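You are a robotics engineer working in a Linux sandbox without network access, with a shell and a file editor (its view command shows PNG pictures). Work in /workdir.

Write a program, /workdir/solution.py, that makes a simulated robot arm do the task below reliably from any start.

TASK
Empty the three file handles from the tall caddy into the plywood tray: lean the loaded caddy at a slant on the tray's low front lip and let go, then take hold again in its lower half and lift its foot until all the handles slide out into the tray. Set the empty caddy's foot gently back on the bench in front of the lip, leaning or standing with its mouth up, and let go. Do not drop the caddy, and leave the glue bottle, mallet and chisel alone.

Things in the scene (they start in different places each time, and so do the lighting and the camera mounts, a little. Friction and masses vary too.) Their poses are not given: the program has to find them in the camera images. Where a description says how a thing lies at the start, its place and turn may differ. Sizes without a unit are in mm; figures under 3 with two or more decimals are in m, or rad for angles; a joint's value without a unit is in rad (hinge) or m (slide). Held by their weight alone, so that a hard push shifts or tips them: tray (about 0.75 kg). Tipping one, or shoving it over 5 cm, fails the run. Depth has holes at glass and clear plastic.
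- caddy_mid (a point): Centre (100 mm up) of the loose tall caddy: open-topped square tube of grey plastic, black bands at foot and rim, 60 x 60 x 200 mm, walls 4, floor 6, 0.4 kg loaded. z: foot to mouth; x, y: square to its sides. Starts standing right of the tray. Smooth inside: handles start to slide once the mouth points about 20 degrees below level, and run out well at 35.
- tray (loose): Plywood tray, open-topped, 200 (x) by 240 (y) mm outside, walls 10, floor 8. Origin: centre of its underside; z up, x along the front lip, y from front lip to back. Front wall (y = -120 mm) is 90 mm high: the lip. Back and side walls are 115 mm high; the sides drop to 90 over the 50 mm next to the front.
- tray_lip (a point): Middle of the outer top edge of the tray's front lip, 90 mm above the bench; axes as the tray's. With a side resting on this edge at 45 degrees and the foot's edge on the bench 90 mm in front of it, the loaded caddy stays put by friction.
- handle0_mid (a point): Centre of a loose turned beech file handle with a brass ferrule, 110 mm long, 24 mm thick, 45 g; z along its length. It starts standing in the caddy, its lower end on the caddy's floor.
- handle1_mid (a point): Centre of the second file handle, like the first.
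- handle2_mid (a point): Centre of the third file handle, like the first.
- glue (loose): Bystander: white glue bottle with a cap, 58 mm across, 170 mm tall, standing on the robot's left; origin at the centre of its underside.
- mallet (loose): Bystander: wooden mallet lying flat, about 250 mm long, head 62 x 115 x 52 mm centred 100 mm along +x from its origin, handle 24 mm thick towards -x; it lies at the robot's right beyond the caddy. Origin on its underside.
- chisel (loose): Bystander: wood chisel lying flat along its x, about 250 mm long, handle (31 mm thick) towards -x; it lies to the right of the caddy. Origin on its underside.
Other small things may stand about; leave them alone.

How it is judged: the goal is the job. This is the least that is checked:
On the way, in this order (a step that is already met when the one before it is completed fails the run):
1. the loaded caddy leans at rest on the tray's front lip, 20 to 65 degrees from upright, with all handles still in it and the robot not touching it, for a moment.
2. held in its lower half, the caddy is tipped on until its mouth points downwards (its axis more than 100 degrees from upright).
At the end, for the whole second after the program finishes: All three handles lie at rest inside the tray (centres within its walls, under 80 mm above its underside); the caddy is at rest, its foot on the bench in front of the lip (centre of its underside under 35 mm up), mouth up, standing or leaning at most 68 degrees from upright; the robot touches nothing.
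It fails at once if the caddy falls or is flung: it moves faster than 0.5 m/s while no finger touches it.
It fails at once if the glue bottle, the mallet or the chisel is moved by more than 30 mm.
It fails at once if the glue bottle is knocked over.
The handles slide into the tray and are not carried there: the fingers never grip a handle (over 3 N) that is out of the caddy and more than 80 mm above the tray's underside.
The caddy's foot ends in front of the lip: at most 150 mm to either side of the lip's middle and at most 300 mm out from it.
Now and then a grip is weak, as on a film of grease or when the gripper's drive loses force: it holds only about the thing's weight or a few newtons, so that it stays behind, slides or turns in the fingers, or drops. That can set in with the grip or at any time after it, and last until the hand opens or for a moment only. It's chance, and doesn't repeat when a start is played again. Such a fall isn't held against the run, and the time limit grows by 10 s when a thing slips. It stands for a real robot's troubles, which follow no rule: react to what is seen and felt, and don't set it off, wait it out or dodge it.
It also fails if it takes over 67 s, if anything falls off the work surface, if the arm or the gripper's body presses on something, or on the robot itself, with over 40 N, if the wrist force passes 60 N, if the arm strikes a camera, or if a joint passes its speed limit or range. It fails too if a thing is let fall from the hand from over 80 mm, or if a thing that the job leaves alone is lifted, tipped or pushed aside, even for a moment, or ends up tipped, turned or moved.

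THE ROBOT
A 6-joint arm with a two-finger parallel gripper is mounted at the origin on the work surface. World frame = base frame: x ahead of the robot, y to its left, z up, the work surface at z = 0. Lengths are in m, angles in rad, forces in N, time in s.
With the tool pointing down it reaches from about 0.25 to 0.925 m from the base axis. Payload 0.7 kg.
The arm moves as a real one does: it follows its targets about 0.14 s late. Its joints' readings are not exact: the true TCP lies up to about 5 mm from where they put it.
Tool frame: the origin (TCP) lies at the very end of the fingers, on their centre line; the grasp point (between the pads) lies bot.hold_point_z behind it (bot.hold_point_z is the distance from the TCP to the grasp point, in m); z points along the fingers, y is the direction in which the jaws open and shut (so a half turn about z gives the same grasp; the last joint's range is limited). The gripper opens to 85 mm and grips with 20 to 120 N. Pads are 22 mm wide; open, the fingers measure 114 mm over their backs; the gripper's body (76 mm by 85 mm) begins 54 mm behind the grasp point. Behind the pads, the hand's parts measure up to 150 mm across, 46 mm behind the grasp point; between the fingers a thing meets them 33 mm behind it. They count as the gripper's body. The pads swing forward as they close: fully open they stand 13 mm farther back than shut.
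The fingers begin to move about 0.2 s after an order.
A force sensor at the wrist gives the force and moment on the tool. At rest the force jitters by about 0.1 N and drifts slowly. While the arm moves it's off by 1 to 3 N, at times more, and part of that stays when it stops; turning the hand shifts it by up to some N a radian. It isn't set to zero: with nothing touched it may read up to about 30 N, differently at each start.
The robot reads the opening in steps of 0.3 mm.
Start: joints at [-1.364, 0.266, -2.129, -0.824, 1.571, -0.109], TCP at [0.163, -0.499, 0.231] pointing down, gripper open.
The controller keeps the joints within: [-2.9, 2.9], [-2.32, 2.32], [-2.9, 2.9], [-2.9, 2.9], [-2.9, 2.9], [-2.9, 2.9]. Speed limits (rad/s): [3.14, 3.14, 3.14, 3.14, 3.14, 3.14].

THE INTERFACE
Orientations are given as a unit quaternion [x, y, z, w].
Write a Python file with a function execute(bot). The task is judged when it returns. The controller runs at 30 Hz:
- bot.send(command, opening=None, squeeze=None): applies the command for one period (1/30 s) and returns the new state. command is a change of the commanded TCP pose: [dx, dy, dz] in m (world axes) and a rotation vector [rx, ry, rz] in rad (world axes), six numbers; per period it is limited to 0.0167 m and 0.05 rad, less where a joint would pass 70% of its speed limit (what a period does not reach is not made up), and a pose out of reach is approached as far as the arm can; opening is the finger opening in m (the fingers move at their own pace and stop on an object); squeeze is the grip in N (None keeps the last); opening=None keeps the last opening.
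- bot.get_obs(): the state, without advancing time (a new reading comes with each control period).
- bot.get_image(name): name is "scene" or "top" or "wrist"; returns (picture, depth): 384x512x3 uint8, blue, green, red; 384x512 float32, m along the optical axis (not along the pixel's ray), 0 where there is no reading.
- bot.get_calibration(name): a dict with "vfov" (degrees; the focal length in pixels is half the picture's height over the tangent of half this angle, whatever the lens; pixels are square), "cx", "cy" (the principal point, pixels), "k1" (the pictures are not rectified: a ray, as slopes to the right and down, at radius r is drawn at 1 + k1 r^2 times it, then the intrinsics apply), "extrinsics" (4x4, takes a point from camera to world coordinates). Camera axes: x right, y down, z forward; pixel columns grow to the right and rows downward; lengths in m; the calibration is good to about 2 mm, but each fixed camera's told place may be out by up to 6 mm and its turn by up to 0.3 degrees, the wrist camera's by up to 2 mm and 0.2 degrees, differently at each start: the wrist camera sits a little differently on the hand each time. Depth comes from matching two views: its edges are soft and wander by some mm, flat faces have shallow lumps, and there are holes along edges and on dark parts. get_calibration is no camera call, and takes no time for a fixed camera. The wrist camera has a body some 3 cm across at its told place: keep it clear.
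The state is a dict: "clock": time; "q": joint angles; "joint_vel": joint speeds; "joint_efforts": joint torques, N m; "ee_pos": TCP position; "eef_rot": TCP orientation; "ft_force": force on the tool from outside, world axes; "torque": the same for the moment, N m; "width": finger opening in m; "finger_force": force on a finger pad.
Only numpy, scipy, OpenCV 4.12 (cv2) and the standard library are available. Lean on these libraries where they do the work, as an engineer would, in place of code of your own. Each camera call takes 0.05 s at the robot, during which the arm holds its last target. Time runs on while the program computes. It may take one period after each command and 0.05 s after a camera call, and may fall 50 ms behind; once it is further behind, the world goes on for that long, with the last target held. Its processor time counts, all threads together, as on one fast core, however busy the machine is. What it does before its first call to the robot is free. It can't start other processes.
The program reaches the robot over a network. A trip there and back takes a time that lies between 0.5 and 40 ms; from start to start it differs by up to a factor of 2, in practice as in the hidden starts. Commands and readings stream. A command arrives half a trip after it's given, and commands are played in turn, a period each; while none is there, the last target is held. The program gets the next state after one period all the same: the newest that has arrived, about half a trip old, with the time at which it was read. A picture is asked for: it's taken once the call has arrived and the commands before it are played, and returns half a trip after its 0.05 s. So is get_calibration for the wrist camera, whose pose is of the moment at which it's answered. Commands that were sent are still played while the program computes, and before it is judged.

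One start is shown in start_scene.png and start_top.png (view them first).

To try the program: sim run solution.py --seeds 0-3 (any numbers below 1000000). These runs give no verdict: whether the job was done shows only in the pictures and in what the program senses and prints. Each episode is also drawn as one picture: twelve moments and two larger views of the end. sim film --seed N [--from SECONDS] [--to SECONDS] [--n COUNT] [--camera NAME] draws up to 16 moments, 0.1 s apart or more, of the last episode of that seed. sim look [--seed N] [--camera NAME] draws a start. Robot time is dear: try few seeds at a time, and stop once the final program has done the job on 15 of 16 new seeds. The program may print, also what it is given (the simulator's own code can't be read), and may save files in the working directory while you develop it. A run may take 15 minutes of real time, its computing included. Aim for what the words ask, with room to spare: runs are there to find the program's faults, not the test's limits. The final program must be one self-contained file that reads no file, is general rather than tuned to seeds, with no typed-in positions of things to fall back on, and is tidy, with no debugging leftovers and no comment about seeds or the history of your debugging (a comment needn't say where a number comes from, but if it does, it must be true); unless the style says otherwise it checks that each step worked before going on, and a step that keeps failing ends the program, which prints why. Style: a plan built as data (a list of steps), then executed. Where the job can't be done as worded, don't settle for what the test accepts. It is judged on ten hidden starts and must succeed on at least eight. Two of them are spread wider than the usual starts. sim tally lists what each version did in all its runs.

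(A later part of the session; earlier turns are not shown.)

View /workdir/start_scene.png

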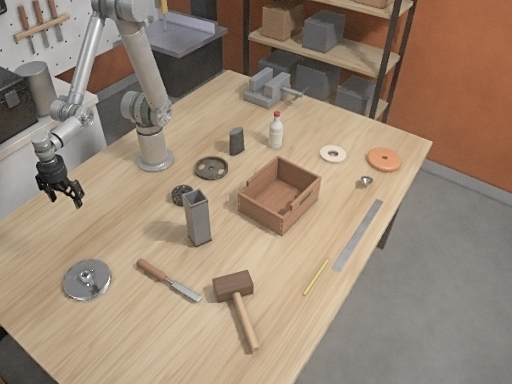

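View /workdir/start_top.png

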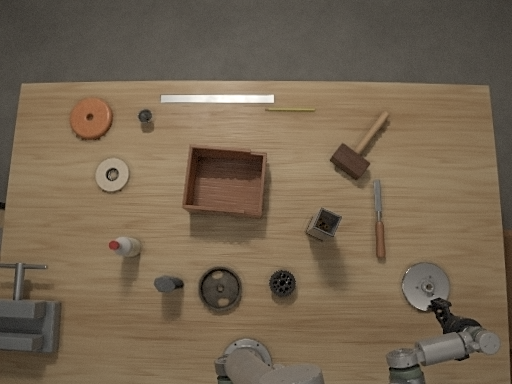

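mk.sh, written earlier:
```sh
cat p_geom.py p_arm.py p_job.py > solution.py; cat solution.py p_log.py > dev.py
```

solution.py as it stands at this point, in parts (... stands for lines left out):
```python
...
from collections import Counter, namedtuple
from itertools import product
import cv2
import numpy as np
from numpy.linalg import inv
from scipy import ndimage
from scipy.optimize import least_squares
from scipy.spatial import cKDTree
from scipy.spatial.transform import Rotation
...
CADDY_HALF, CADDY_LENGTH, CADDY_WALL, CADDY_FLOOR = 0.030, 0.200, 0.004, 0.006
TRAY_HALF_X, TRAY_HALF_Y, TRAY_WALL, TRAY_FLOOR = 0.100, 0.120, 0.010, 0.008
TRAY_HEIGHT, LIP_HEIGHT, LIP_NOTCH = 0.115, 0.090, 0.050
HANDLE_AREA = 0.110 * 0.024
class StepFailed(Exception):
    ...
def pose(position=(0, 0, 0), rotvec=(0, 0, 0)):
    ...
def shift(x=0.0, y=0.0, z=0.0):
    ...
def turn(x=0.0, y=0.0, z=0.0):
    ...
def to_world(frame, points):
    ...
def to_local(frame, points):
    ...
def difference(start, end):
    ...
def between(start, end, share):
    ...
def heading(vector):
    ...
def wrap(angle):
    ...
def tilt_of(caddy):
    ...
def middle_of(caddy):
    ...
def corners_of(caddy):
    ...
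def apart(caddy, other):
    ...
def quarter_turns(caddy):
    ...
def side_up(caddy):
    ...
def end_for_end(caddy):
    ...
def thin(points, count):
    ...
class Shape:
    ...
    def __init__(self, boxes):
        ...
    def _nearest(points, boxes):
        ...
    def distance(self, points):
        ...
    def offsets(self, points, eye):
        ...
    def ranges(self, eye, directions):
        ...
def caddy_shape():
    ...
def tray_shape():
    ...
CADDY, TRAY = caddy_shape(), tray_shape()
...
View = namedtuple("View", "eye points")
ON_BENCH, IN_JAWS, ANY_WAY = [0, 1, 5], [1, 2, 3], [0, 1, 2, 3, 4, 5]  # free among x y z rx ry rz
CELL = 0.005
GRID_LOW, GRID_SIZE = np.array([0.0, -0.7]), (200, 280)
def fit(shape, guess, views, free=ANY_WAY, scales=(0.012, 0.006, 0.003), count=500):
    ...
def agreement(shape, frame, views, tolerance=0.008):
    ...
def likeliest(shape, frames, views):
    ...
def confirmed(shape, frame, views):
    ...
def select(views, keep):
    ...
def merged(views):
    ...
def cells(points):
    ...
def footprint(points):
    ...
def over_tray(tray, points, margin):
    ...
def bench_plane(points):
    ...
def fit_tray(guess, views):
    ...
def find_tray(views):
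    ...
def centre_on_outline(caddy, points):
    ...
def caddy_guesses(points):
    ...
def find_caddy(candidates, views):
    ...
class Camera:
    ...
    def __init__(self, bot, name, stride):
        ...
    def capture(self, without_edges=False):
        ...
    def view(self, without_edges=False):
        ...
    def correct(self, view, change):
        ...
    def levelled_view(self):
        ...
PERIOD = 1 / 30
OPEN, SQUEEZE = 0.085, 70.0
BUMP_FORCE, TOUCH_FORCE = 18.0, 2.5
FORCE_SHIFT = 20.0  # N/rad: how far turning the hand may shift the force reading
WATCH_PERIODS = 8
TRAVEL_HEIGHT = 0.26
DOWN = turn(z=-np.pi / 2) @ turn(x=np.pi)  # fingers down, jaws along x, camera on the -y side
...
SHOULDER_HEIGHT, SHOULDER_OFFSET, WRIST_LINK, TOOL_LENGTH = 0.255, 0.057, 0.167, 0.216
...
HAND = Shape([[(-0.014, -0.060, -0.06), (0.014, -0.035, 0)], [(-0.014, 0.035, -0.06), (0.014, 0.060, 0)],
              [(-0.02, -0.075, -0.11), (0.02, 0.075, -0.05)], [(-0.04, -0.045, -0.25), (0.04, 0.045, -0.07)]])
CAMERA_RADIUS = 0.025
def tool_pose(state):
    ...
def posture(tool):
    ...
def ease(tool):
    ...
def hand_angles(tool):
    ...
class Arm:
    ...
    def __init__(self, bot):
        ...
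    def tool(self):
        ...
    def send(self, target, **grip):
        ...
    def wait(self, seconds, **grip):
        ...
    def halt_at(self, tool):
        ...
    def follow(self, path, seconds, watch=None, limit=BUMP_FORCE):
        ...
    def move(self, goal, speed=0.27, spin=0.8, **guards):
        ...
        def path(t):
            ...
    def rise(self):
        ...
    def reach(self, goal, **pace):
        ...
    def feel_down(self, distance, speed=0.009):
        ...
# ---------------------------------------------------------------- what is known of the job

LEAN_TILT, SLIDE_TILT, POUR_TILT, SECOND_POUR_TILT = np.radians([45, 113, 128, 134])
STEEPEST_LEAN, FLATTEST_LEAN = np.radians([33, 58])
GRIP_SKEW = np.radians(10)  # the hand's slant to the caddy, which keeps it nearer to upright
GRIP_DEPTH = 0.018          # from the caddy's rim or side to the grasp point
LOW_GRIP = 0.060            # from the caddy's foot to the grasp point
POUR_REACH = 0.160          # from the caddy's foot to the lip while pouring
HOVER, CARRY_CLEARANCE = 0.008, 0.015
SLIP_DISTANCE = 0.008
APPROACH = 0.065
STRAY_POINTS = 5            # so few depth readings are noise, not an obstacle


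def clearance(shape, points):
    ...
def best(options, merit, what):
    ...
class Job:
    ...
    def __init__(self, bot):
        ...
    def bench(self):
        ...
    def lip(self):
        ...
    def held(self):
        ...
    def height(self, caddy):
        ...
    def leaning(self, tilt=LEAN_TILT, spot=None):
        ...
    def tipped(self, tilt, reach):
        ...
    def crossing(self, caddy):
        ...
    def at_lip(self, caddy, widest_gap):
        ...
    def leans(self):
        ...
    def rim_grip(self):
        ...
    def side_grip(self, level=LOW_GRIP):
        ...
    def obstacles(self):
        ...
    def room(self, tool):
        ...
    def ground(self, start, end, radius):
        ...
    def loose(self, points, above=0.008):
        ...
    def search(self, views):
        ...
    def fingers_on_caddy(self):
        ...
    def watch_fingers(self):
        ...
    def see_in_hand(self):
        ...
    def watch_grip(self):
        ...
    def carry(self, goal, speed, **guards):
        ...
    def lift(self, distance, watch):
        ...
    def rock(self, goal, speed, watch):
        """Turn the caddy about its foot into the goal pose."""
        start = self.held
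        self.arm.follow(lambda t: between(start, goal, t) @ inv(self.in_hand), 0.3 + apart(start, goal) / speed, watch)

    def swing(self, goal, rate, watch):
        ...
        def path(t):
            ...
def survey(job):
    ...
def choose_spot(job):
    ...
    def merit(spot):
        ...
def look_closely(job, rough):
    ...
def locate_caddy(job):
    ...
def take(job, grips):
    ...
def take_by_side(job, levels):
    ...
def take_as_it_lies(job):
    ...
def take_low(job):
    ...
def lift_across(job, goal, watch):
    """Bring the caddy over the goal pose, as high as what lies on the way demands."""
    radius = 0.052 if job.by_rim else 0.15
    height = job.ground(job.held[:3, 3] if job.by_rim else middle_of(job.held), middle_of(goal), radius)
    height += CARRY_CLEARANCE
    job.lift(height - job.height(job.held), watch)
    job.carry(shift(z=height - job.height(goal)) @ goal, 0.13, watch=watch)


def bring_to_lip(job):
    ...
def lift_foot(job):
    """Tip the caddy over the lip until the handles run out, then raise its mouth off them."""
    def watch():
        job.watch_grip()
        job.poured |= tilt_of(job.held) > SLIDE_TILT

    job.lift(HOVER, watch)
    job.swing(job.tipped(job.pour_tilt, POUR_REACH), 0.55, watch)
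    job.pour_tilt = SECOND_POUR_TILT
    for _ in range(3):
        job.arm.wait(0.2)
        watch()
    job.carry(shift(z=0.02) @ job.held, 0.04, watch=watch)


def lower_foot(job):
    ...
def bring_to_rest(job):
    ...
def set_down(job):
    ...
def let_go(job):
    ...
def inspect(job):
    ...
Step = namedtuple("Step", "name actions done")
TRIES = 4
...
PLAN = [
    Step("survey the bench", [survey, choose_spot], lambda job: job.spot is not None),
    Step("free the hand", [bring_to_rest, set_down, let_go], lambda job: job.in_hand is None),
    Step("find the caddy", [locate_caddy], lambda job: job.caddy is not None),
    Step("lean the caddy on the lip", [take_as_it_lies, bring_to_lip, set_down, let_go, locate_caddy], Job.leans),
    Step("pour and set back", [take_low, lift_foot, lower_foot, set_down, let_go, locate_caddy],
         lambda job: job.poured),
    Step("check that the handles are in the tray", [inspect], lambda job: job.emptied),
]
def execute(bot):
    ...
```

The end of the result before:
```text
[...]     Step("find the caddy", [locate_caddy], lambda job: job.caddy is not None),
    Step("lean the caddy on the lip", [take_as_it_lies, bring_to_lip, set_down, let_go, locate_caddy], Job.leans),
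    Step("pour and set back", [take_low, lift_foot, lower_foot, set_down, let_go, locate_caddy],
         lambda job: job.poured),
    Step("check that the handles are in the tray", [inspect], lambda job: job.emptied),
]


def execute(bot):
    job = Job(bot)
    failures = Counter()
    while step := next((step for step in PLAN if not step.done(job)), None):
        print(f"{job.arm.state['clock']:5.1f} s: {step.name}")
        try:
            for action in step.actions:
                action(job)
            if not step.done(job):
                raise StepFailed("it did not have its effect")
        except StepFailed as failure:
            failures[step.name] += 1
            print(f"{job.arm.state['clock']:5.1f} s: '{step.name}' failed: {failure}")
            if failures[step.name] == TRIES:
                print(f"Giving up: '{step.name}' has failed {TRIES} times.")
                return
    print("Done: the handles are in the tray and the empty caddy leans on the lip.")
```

```bash
cd /workdir; sed -i 's/radius = 0.052 if/radius = 0.06 if/; s/^TRIES = 4/TRIES = 5/' p_job.py
python3 - <<'E'
s=open('p_job.py').read()
s=s.replace('''        self.arm.follow(lambda t: between(start, goal, t) @ inv(self.in_hand), 0.3 + apart(start, goal) / speed, watch)''','''        seconds = 0.3 + apart(start, goal) / speed
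        self.arm.follow(lambda t: between(start, goal, t) @ inv(self.in_hand), seconds, watch)''')
open('p_job.py','w').write(s)
E
sh mk.sh; grep -n -i "dbg\|seed" solution.py; sim run solution.py --seeds 1000-1007
```

```text
seed 1000: ran (33.12 s, 0.47 s of it while the program computed)
  peaks (forces smoothed over 0.04 s; joint_speed as a share of its limit): {'wrist_N': 10.42, 'joint_speed': 0.54}
  printed:
      0.0 s: survey the bench
      3.0 s: find the caddy
      4.6 s: lean the caddy on the lip
     14.9 s: pour and set back
     30.2 s: check that the handles are in the tray
    Done: the handles are in the tray and the empty caddy leans on the lip.
seed 1001: ran (34.94 s, 0.53 s of it while the program computed)
  peaks (forces smoothed over 0.04 s; joint_speed as a share of its limit): {'wrist_N': 10.45, 'joint_speed': 0.38}
  printed:
      0.0 s: survey the bench
      3.0 s: find the caddy
      5.0 s: lean the caddy on the lip
     16.9 s: pour and set back
     32.0 s: check that the handles are in the tray
    Done: the handles are in the tray and the empty caddy leans on the lip.
seed 1002: ran (33.87 s, 0.48 s of it while the program computed)
  peaks (forces smoothed over 0.04 s; joint_speed as a share of its limit): {'wrist_N': 9.95, 'joint_speed': 0.55}
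  printed:
      0.0 s: survey the bench
      2.9 s: find the caddy
      4.4 s: lean the caddy on the lip
     14.5 s: pour and set back
     25.0 s: 'pour and set back' failed: the caddy slipped in the fingers
     25.0 s: free the hand
     29.5 s: find the caddy
     30.9 s: check that the handles are in the tray
    Done: the handles are in the tray and the empty caddy leans on the lip.
seed 1003: ran (32.64 s, 0.57 s of it while the program computed)
  peaks (forces smoothed over 0.04 s; joint_speed as a share of its limit): {'wrist_N': 10.96, 'joint_speed': 0.43}
  printed:
      0.0 s: survey the bench
      2.8 s: find the caddy
      4.4 s: lean the caddy on the lip
     14.5 s: pour and set back
     29.7 s: check that the handles are in the tray
    Done: the handles are in the tray and the empty caddy leans on the lip.
seed 1004: ran (32.52 s, 0.54 s of it while the program computed)
  peaks (forces smoothed over 0.04 s; joint_speed as a share of its limit): {'wrist_N': 9.28, 'joint_speed': 0.39}
  printed:
      0.0 s: survey the bench
      2.9 s: find the caddy
      4.5 s: lean the caddy on the lip
     14.7 s: pour and set back
     29.6 s: check that the handles are in the tray
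    Done: the handles are in the tray and the empty caddy leans on the lip.
seed 1005: ran (33.04 s, 0.55 s of it while the program computed)
  peaks (forces smoothed over 0.04 s; joint_speed as a share of its limit): {'wrist_N': 8.13, 'joint_speed': 0.48}
  printed:
      0.0 s: survey the bench
      2.8 s: find the caddy
      4.3 s: lean the caddy on the lip
     14.9 s: pour and set back
     30.1 s: check that the handles are in the tray
    Done: the handles are in the tray and the empty caddy leans on the lip.
seed 1006: ran (33.9 s, 0.54 s of it while the program computed)
  peaks (forces smoothed over 0.04 s; joint_speed as a share of its limit): {'wrist_N': 6.98, 'joint_speed': 0.39}
  printed:
      0.0 s: survey the bench
      3.2 s: find the caddy
      5.1 s: lean the caddy on the lip
     15.8 s: pour and set back
     31.0 s: check that the handles are in the tray
    Done: the handles are in the tray and the empty caddy leans on the lip.
seed 1007: ran (32.04 s, 0.55 s of it while the program computed)
  peaks (forces smoothed over 0.04 s; joint_speed as a share of its limit): {'wrist_N': 9.34, 'joint_speed': 0.39}
  printed:
      0.0 s: survey the bench
      3.0 s: find the caddy
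      4.1 s: lean the caddy on the lip
     13.8 s: pour and set back
     29.1 s: check that the handles are in the tray
    Done: the handles are in the tray and the empty caddy leans on the lip.
seed 1000 drawn, picture: /workdir/pics/film_38_1000.png
seed 1001 drawn, picture: /workdir/pics/film_38_1001.png
seed 1002 drawn, picture: /workdir/pics/film_38_1002.png
seed 1003 drawn, picture: /workdir/pics/film_38_1003.png
seed 1004 drawn, picture: /workdir/pics/film_38_1004.png
seed 1005 drawn, picture: /workdir/pics/film_38_1005.png
seed 1006 drawn, picture: /workdir/pics/film_38_1006.png
seed 1007 drawn, picture: /workdir/pics/film_38_1007.png
8 run
```

```bash
cd /workdir; sim run solution.py --seeds 1008-1015 | grep -v "s: survey\|drawn"; python3 - <<'E'
import cv2,glob,numpy as np
for n,r in enumerate([range(1000,1008),range(1008,1016)]):
    t=[]
    for s in r:
        im=cv2.imread(glob.glob(f'pics/film_*_{s}.png')[0])[675:]
        t.append(cv2.resize(im,None,fx=.8,fy=.8,interpolation=cv2.INTER_AREA))
    cv2.imwrite(f'pics/ends{n}.png',np.vstack([np.hstack(t[i:i+2]) for i in range(0,8,2)]))
E
sim tally
```

View /workdir/pics/ends0.png

View /workdir/pics/ends1.png

```text
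seed 1008: ran (34.07 s, 0.51 s of it while the program computed)
  peaks (forces smoothed over 0.04 s; joint_speed as a share of its limit): {'wrist_N': 8.14, 'joint_speed': 0.45}
  printed:
      3.2 s: find the caddy
      5.2 s: lean the caddy on the lip
     16.1 s: pour and set back
     31.1 s: check that the handles are in the tray
    Done: the handles are in the tray and the empty caddy leans on the lip.
seed 1009: ran (33.06 s, 0.55 s of it while the program computed)
  peaks (forces smoothed over 0.04 s; joint_speed as a share of its limit): {'wrist_N': 9.04, 'joint_speed': 0.38}
  printed:
      3.1 s: find the caddy
      4.8 s: lean the caddy on the lip
     15.1 s: pour and set back
     30.1 s: check that the handles are in the tray
    Done: the handles are in the tray and the empty caddy leans on the lip.
seed 1010: ran (34.54 s, 0.51 s of it while the program computed)
  peaks (forces smoothed over 0.04 s; joint_speed as a share of its limit): {'wrist_N': 10.41, 'joint_speed': 0.46}
  printed:
      3.2 s: find the caddy
      5.2 s: lean the caddy on the lip
     16.5 s: pour and set back
     31.6 s: check that the handles are in the tray
    Done: the handles are in the tray and the empty caddy leans on the lip.
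seed 1011: ran (32.28 s, 0.47 s of it while the program computed)
  peaks (forces smoothed over 0.04 s; joint_speed as a share of its limit): {'wrist_N': 8.32, 'joint_speed': 0.42}
  printed:
      3.1 s: find the caddy
      4.8 s: lean the caddy on the lip
     15.1 s: pour and set back
     21.1 s: 'pour and set back' failed: the caddy slipped in the fingers
     21.1 s: free the hand
     27.8 s: find the caddy
     29.4 s: check that the handles are in the tray
    Done: the handles are in the tray and the empty caddy leans on the lip.
seed 1012: ran (35.38 s, 0.53 s of it while the program computed)
  peaks (forces smoothed over 0.04 s; joint_speed as a share of its limit): {'wrist_N': 8.47, 'joint_speed': 0.37}
  printed:
      3.3 s: find the caddy
      5.4 s: lean the caddy on the lip
     17.3 s: pour and set back
     32.4 s: check that the handles are in the tray
    Done: the handles are in the tray and the empty caddy leans on the lip.
seed 1013: ran (34.94 s, 0.53 s of it while the program computed)
  peaks (forces smoothed over 0.04 s; joint_speed as a share of its limit): {'wrist_N': 9.5, 'joint_speed': 0.36}
  printed:
      3.1 s: find the caddy
      5.0 s: lean the caddy on the lip
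     17.0 s: pour and set back
     32.0 s: check that the handles are in the tray
    Done: the handles are in the tray and the empty caddy leans on the lip.
seed 1014: ran (41.83 s, 0.52 s of it while the program computed)
  peaks (forces smoothed over 0.04 s; joint_speed as a share of its limit): {'wrist_N': 8.24, 'joint_speed': 0.37}
  printed:
      3.4 s: find the caddy
      5.3 s: lean the caddy on the lip
      7.4 s: 'lean the caddy on the lip' failed: the grip has lost its force
      7.4 s: free the hand
     10.2 s: find the caddy
     11.3 s: lean the caddy on the lip
     23.9 s: pour and set back
     38.9 s: check that the handles are in the tray
    Done: the handles are in the tray and the empty caddy leans on the lip.
seed 1015: ran (32.25 s, 0.5 s of it while the program computed)
  peaks (forces smoothed over 0.04 s; joint_speed as a share of its limit): {'wrist_N': 8.57, 'joint_speed': 0.4}
  printed:
      2.8 s: find the caddy
      4.4 s: lean the caddy on the lip
     14.2 s: pour and set back
     29.3 s: check that the handles are in the tray
    Done: the handles are in the tray and the empty caddy leans on the lip.
8 run
version 1, grab.py: 1 runs, on seeds 0; peak wrist force 0 N, highest fall 0 mm, largest shift of a thing to be left alone 0 mm
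version 2, grab.py: 11 runs, on seeds 1-11; peak wrist force 0 N, highest fall 0 mm, largest shift of a thing to be left alone 0 mm
version 3, exp.py: 1 runs, on seeds 0; peak wrist force 44 N, highest fall 67 mm, largest shift of a thing to be left alone 0 mm
version 4, dev.py: 2 runs, on seeds 0-1; peak wrist force 8 N, highest fall 84 mm, largest shift of a thing to be left alone 0 mm
version 5, dev.py: 6 runs, on seeds 2,4,7-8,10-11; peak wrist force 10 N, highest fall 73 mm, largest shift of a thing to be left alone 0 mm
version 6, inj.py: 3 runs, on seeds 1,3,8; peak wrist force 46 N, highest fall 92 mm, largest shift of a thing to be left alone 0 mm
version 7, inj.py: 4 runs, on seeds 3,5-7; peak wrist force 9 N, highest fall 128 mm, largest shift of a thing to be left alone 0 mm
version 8, inj.py: 2 runs, on seeds 6,9; peak wrist force 9 N, highest fall 120 mm, largest shift of a thing to be left alone 0 mm
version 9, solution.py as it stands: 16 runs, on seeds 1000-1015; peak wrist force 11 N, highest fall 94 mm, largest shift of a thing to be left alone 0 mm
```

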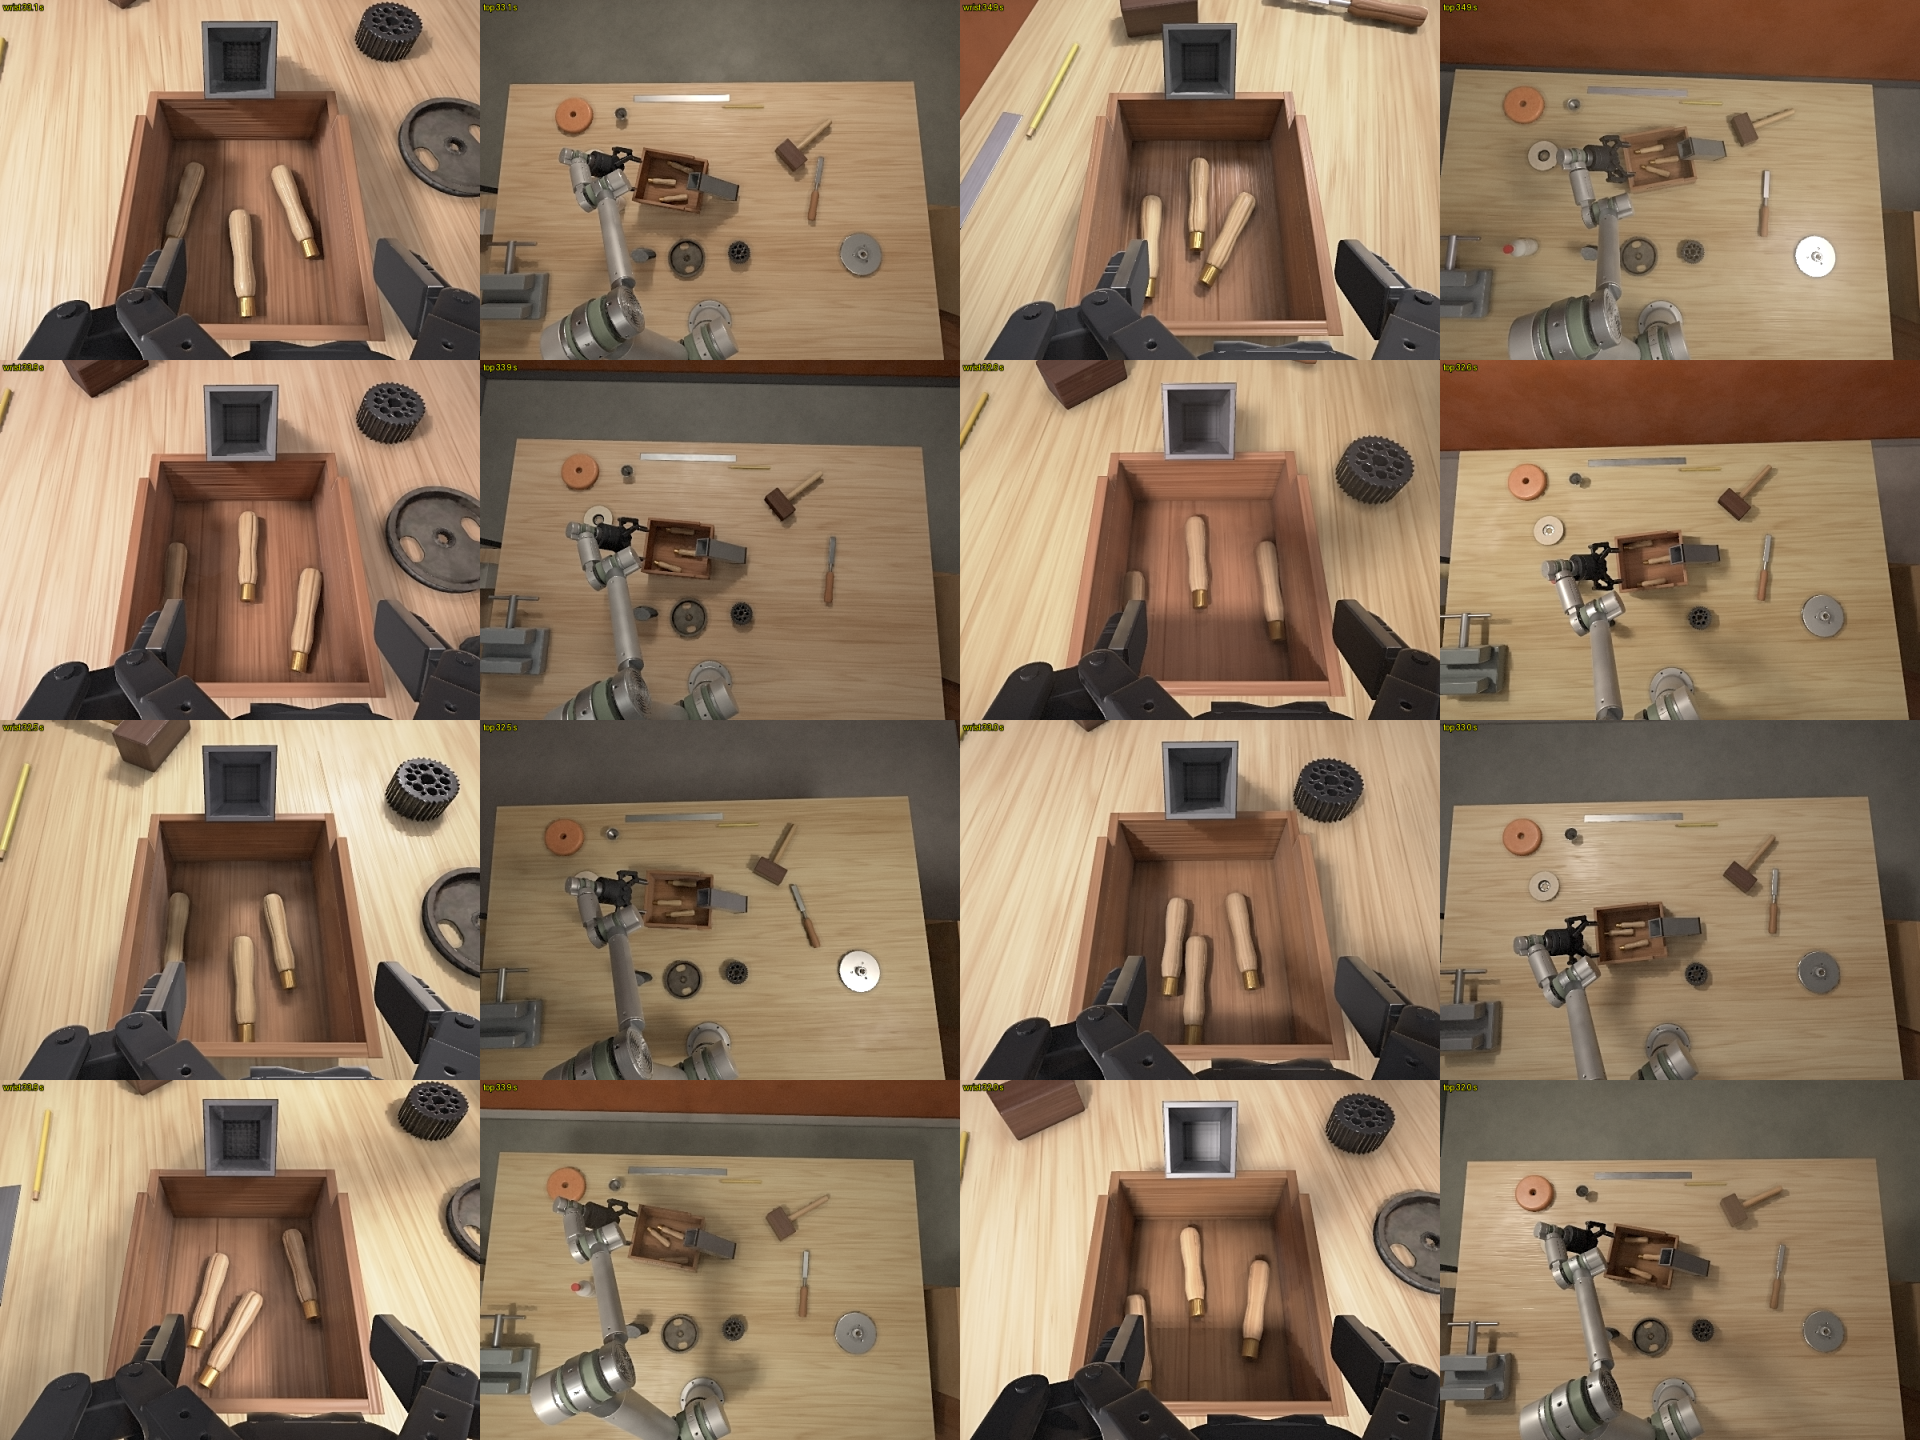

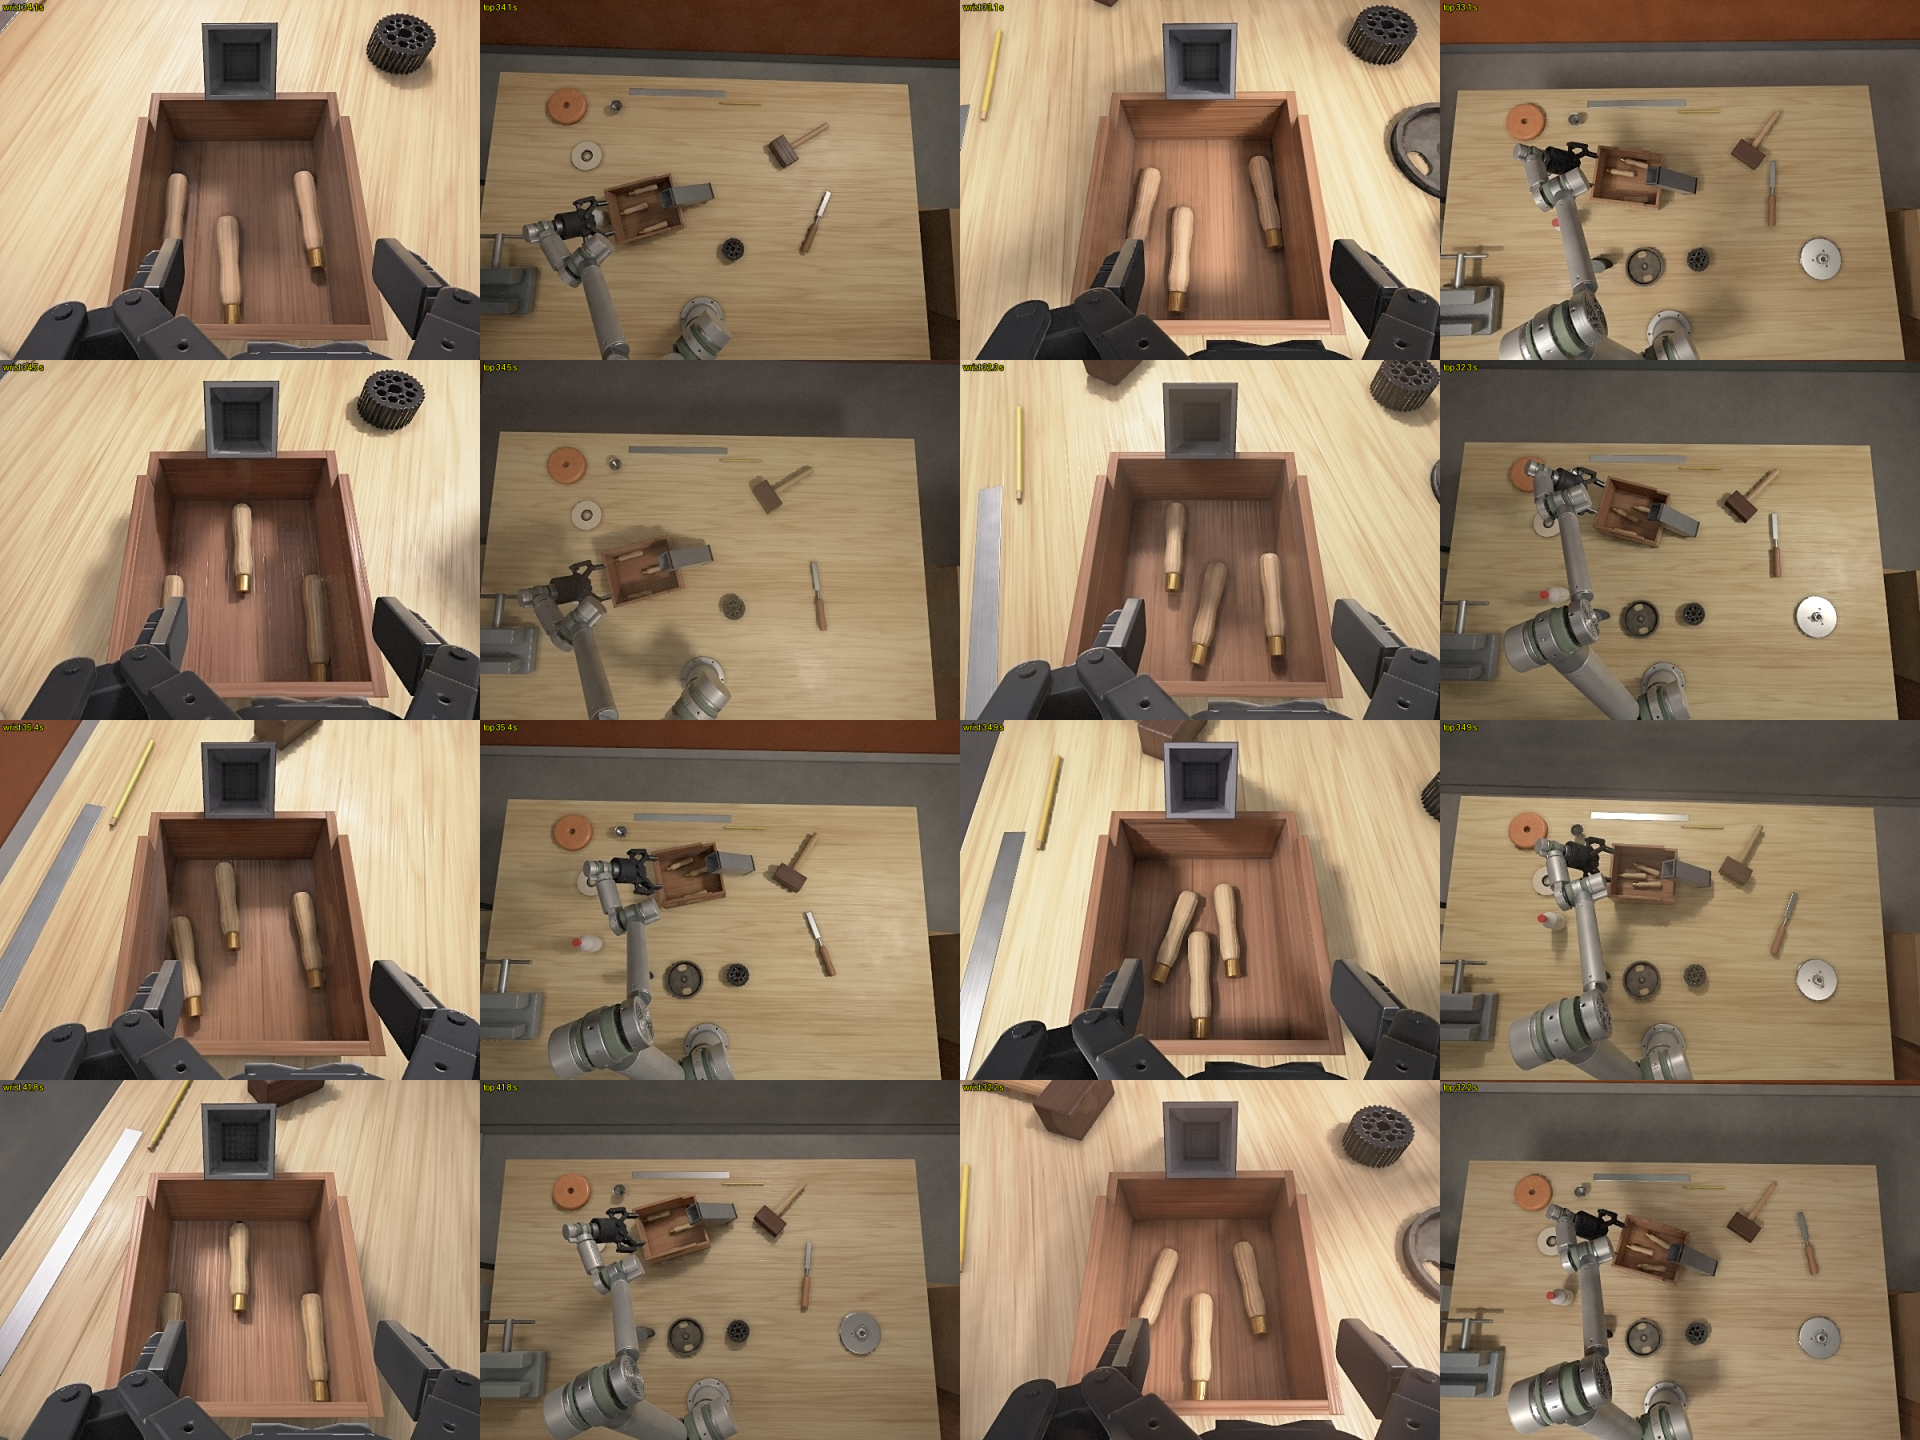

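```bash
cd /workdir; cp solution.py solution_v9.bak; python3 - <<'E'
s=open('p_job.py').read()
def rep(a,b):
    global s
    assert a in s,a
    s=s.replace(a,b)
rep('''POUR_REACH = 0.160          # from the caddy's foot to the lip while pouring
''','''POUR_REACH = 0.108          # from the caddy's foot to the lip while pouring: the mouth is low in the tray
CLEAR_REACH = 0.168         # the same when the mouth has been drawn back off the handles
''')
rep("then raise its mouth off them","then draw its mouth back off them")
rep('''    job.swing(job.tipped(job.pour_tilt, POUR_REACH), 0.55, watch)
    job.pour_tilt = SECOND_POUR_TILT
''','''    job.swing(job.tipped(job.pour_tilt, POUR_REACH), 0.55, watch)
''')
rep('''    job.carry(shift(z=0.02) @ job.held, 0.04, watch=watch)
''','''    job.carry(job.tipped(job.pour_tilt, CLEAR_REACH), 0.05, watch=watch)
    job.pour_tilt = SECOND_POUR_TILT
''')
open('p_job.py','w').write(s)
E
sh mk.sh; sim run solution.py --seeds 0,1,1003,1011 | grep -v "s: survey\|drawn\|s: find"; sim tally | tail -1; sim film --seed 1 --from 22.5 --to 27.5 --n 12 --camera top
```

```text
seed 0: ran (33.13 s, 0.57 s of it while the program computed)
  peaks (forces smoothed over 0.04 s; joint_speed as a share of its limit): {'wrist_N': 9.17, 'joint_speed': 0.46}
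  printed:
      4.2 s: lean the caddy on the lip
     14.3 s: pour and set back
     30.2 s: check that the handles are in the tray
    Done: the handles are in the tray and the empty caddy leans on the lip.
seed 1: ran (36.2 s, 0.57 s of it while the program computed)
  peaks (forces smoothed over 0.04 s; joint_speed as a share of its limit): {'wrist_N': 10.91, 'joint_speed': 0.37}
  printed:
      5.7 s: lean the caddy on the lip
     17.3 s: pour and set back
     33.3 s: check that the handles are in the tray
    Done: the handles are in the tray and the empty caddy leans on the lip.
seed 1003: ran (33.49 s, 0.48 s of it while the program computed)
  peaks (forces smoothed over 0.04 s; joint_speed as a share of its limit): {'wrist_N': 9.89, 'joint_speed': 0.43}
  printed:
      4.3 s: lean the caddy on the lip
     14.5 s: pour and set back
     30.5 s: check that the handles are in the tray
    Done: the handles are in the tray and the empty caddy leans on the lip.
seed 1011: ran (33.98 s, 0.51 s of it while the program computed)
  peaks (forces smoothed over 0.04 s; joint_speed as a share of its limit): {'wrist_N': 9.47, 'joint_speed': 0.42}
  printed:
      4.8 s: lean the caddy on the lip
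     15.1 s: pour and set back
     31.0 s: check that the handles are in the tray
    Done: the handles are in the tray and the empty caddy leans on the lip.
4 run
version 10, solution.py as it stands: 4 runs, on seeds 0-1,1003,1011; peak wrist force 11 N, highest fall 47 mm, largest shift of a thing to be left alone 0 mm
picture: /workdir/pics/part_2_1.png
```

View /workdir/pics/part_2_1.png

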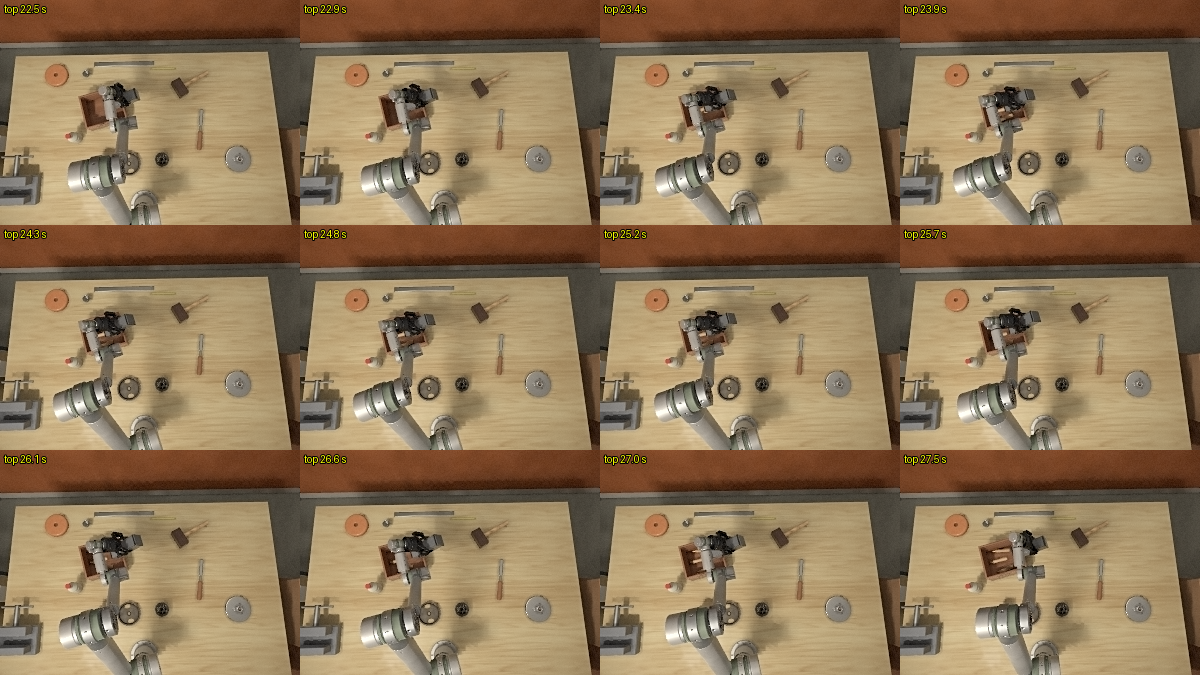

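```bash
cd /workdir; echo '{"3426470":["lift",4.3,0.4,0.061],"3296172":["lift",3.5,0.1,0.0603]}' > cases.json; sim run inj.py --seeds 2,3 | awk '/^seed|peaks/{print;p=0} /INJECT/{p=1} p'; sim tally | tail -1
```

```text
seed 2: stopped at 30.04 s: the arm or the gripper's body pressed on something with over 40 N (gripper body/arm wrist3 on table_c0) (30.04 s, 0.57 s of it while the program computed)
  peaks (forces smoothed over 0.04 s; joint_speed as a share of its limit): {'wrist_N': 51.2, 'joint_speed': 0.65}
    INJECT 20.2583 ['lift', 3.5, 0.1, 0.0603]
         . 20.8 lift_foot foot [ -1. -18. 146.] tilt 158.6 reach/gap [ 60.7 -35.4] h -51.0 drift 134.9
     20.8 s: 'pour and set back' failed: the caddy slipped in the fingers
     20.8 s: free the hand
         . 28.6 bring_to_rest foot [   2. -111.   49.] tilt 43.8 reach/gap [109.9  21.4] h 27.7 drift 1000.0
     28.6 s: 'free the hand' failed: the hand met something in its way
     28.6 s: free the hand
         . 30.0 bring_to_rest foot [   0. -123.   54.] tilt 52.5 reach/gap [123.5  16.7] h 30.4 drift 113.8
    weak [(6.45, 0), (16.53, 0), (20.56, 0), (20.59, 0), (20.62, 23)] 5
    qmax [1.36 1.1  2.29 1.26 2.75 2.11]
seed 3: ran (42.13 s, 0.78 s of it while the program computed)
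  peaks (forces smoothed over 0.04 s; joint_speed as a share of its limit): {'wrist_N': 8.91, 'joint_speed': 0.38}
    INJECT 21.475 ['lift', 4.3, 0.4, 0.061]
         . 21.8 lift_foot foot [  0. -55. 163.] tilt 120.9 reach/gap [89.2 -1.1] h 34.3 drift 31.9
     21.8 s: 'pour and set back' failed: the caddy slipped in the fingers
     21.8 s: free the hand
         . 22.1 bring_to_rest foot [  0. -55. 163.] tilt 120.9 reach/gap [89.1 -1.1] h 34.2 drift 1000.0
         . 22.1 set_down foot [  0. -55. 163.] tilt 120.9 reach/gap [89.1 -1.1] h 34.2 
     23.9 s: find the caddy
         . 26.6 locate_caddy foot [  2.  11. 120.] tilt 107.1 reach/gap [ 2.7 -1.2] h 31.9 tray [0.5855 0.143 ] 
     26.6 s: lean the caddy on the lip
         . 29.8 take_as_it_lies foot [  3.  14. 118.] tilt 107.3 reach/gap [-0.3 -1.7] h 29.8 grip [  0.  -13.8  71.5] drift 4.2
         . 35.4 bring_to_lip foot [   0. -112.   33.] tilt 45.1 reach/gap [122.6   8.9] h 12.2 drift 0.9
         . 36.8 set_down foot [   0. -112.   23.] tilt 45.1 reach/gap [130.4   1.3] h 1.3 
         . 39.2 locate_caddy foot [  -0. -109.   21.] tilt 44.2 reach/gap [128.7  -0.3] h -0.2 tray [0.5861 0.1412] 
     39.2 s: check that the handles are in the tray
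         . 40.7 inspect foot [  -0. -109.   21.] tilt 44.2 reach/gap [128.7  -0.3] h -0.2 
    Done: the handles are in the tray and the empty caddy leans on the lip.
    weak [(6.59, 2), (16.94, 2), (21.72, 0), (21.75, 0), (21.78, 0), (21.88, 0), (21.92, 0), (21.95, 0)] 14
    qmax [1.36 0.74 2.28 1.09 2.13 2.14]
seed 2 drawn, picture: /workdir/pics/film_52_2.png
seed 3 drawn, picture: /workdir/pics/film_52_3.png
version 11, inj.py: 2 runs, on seeds 2-3; peak wrist force 51 N, highest fall 42 mm, largest shift of a thing to be left alone 0 mm
```

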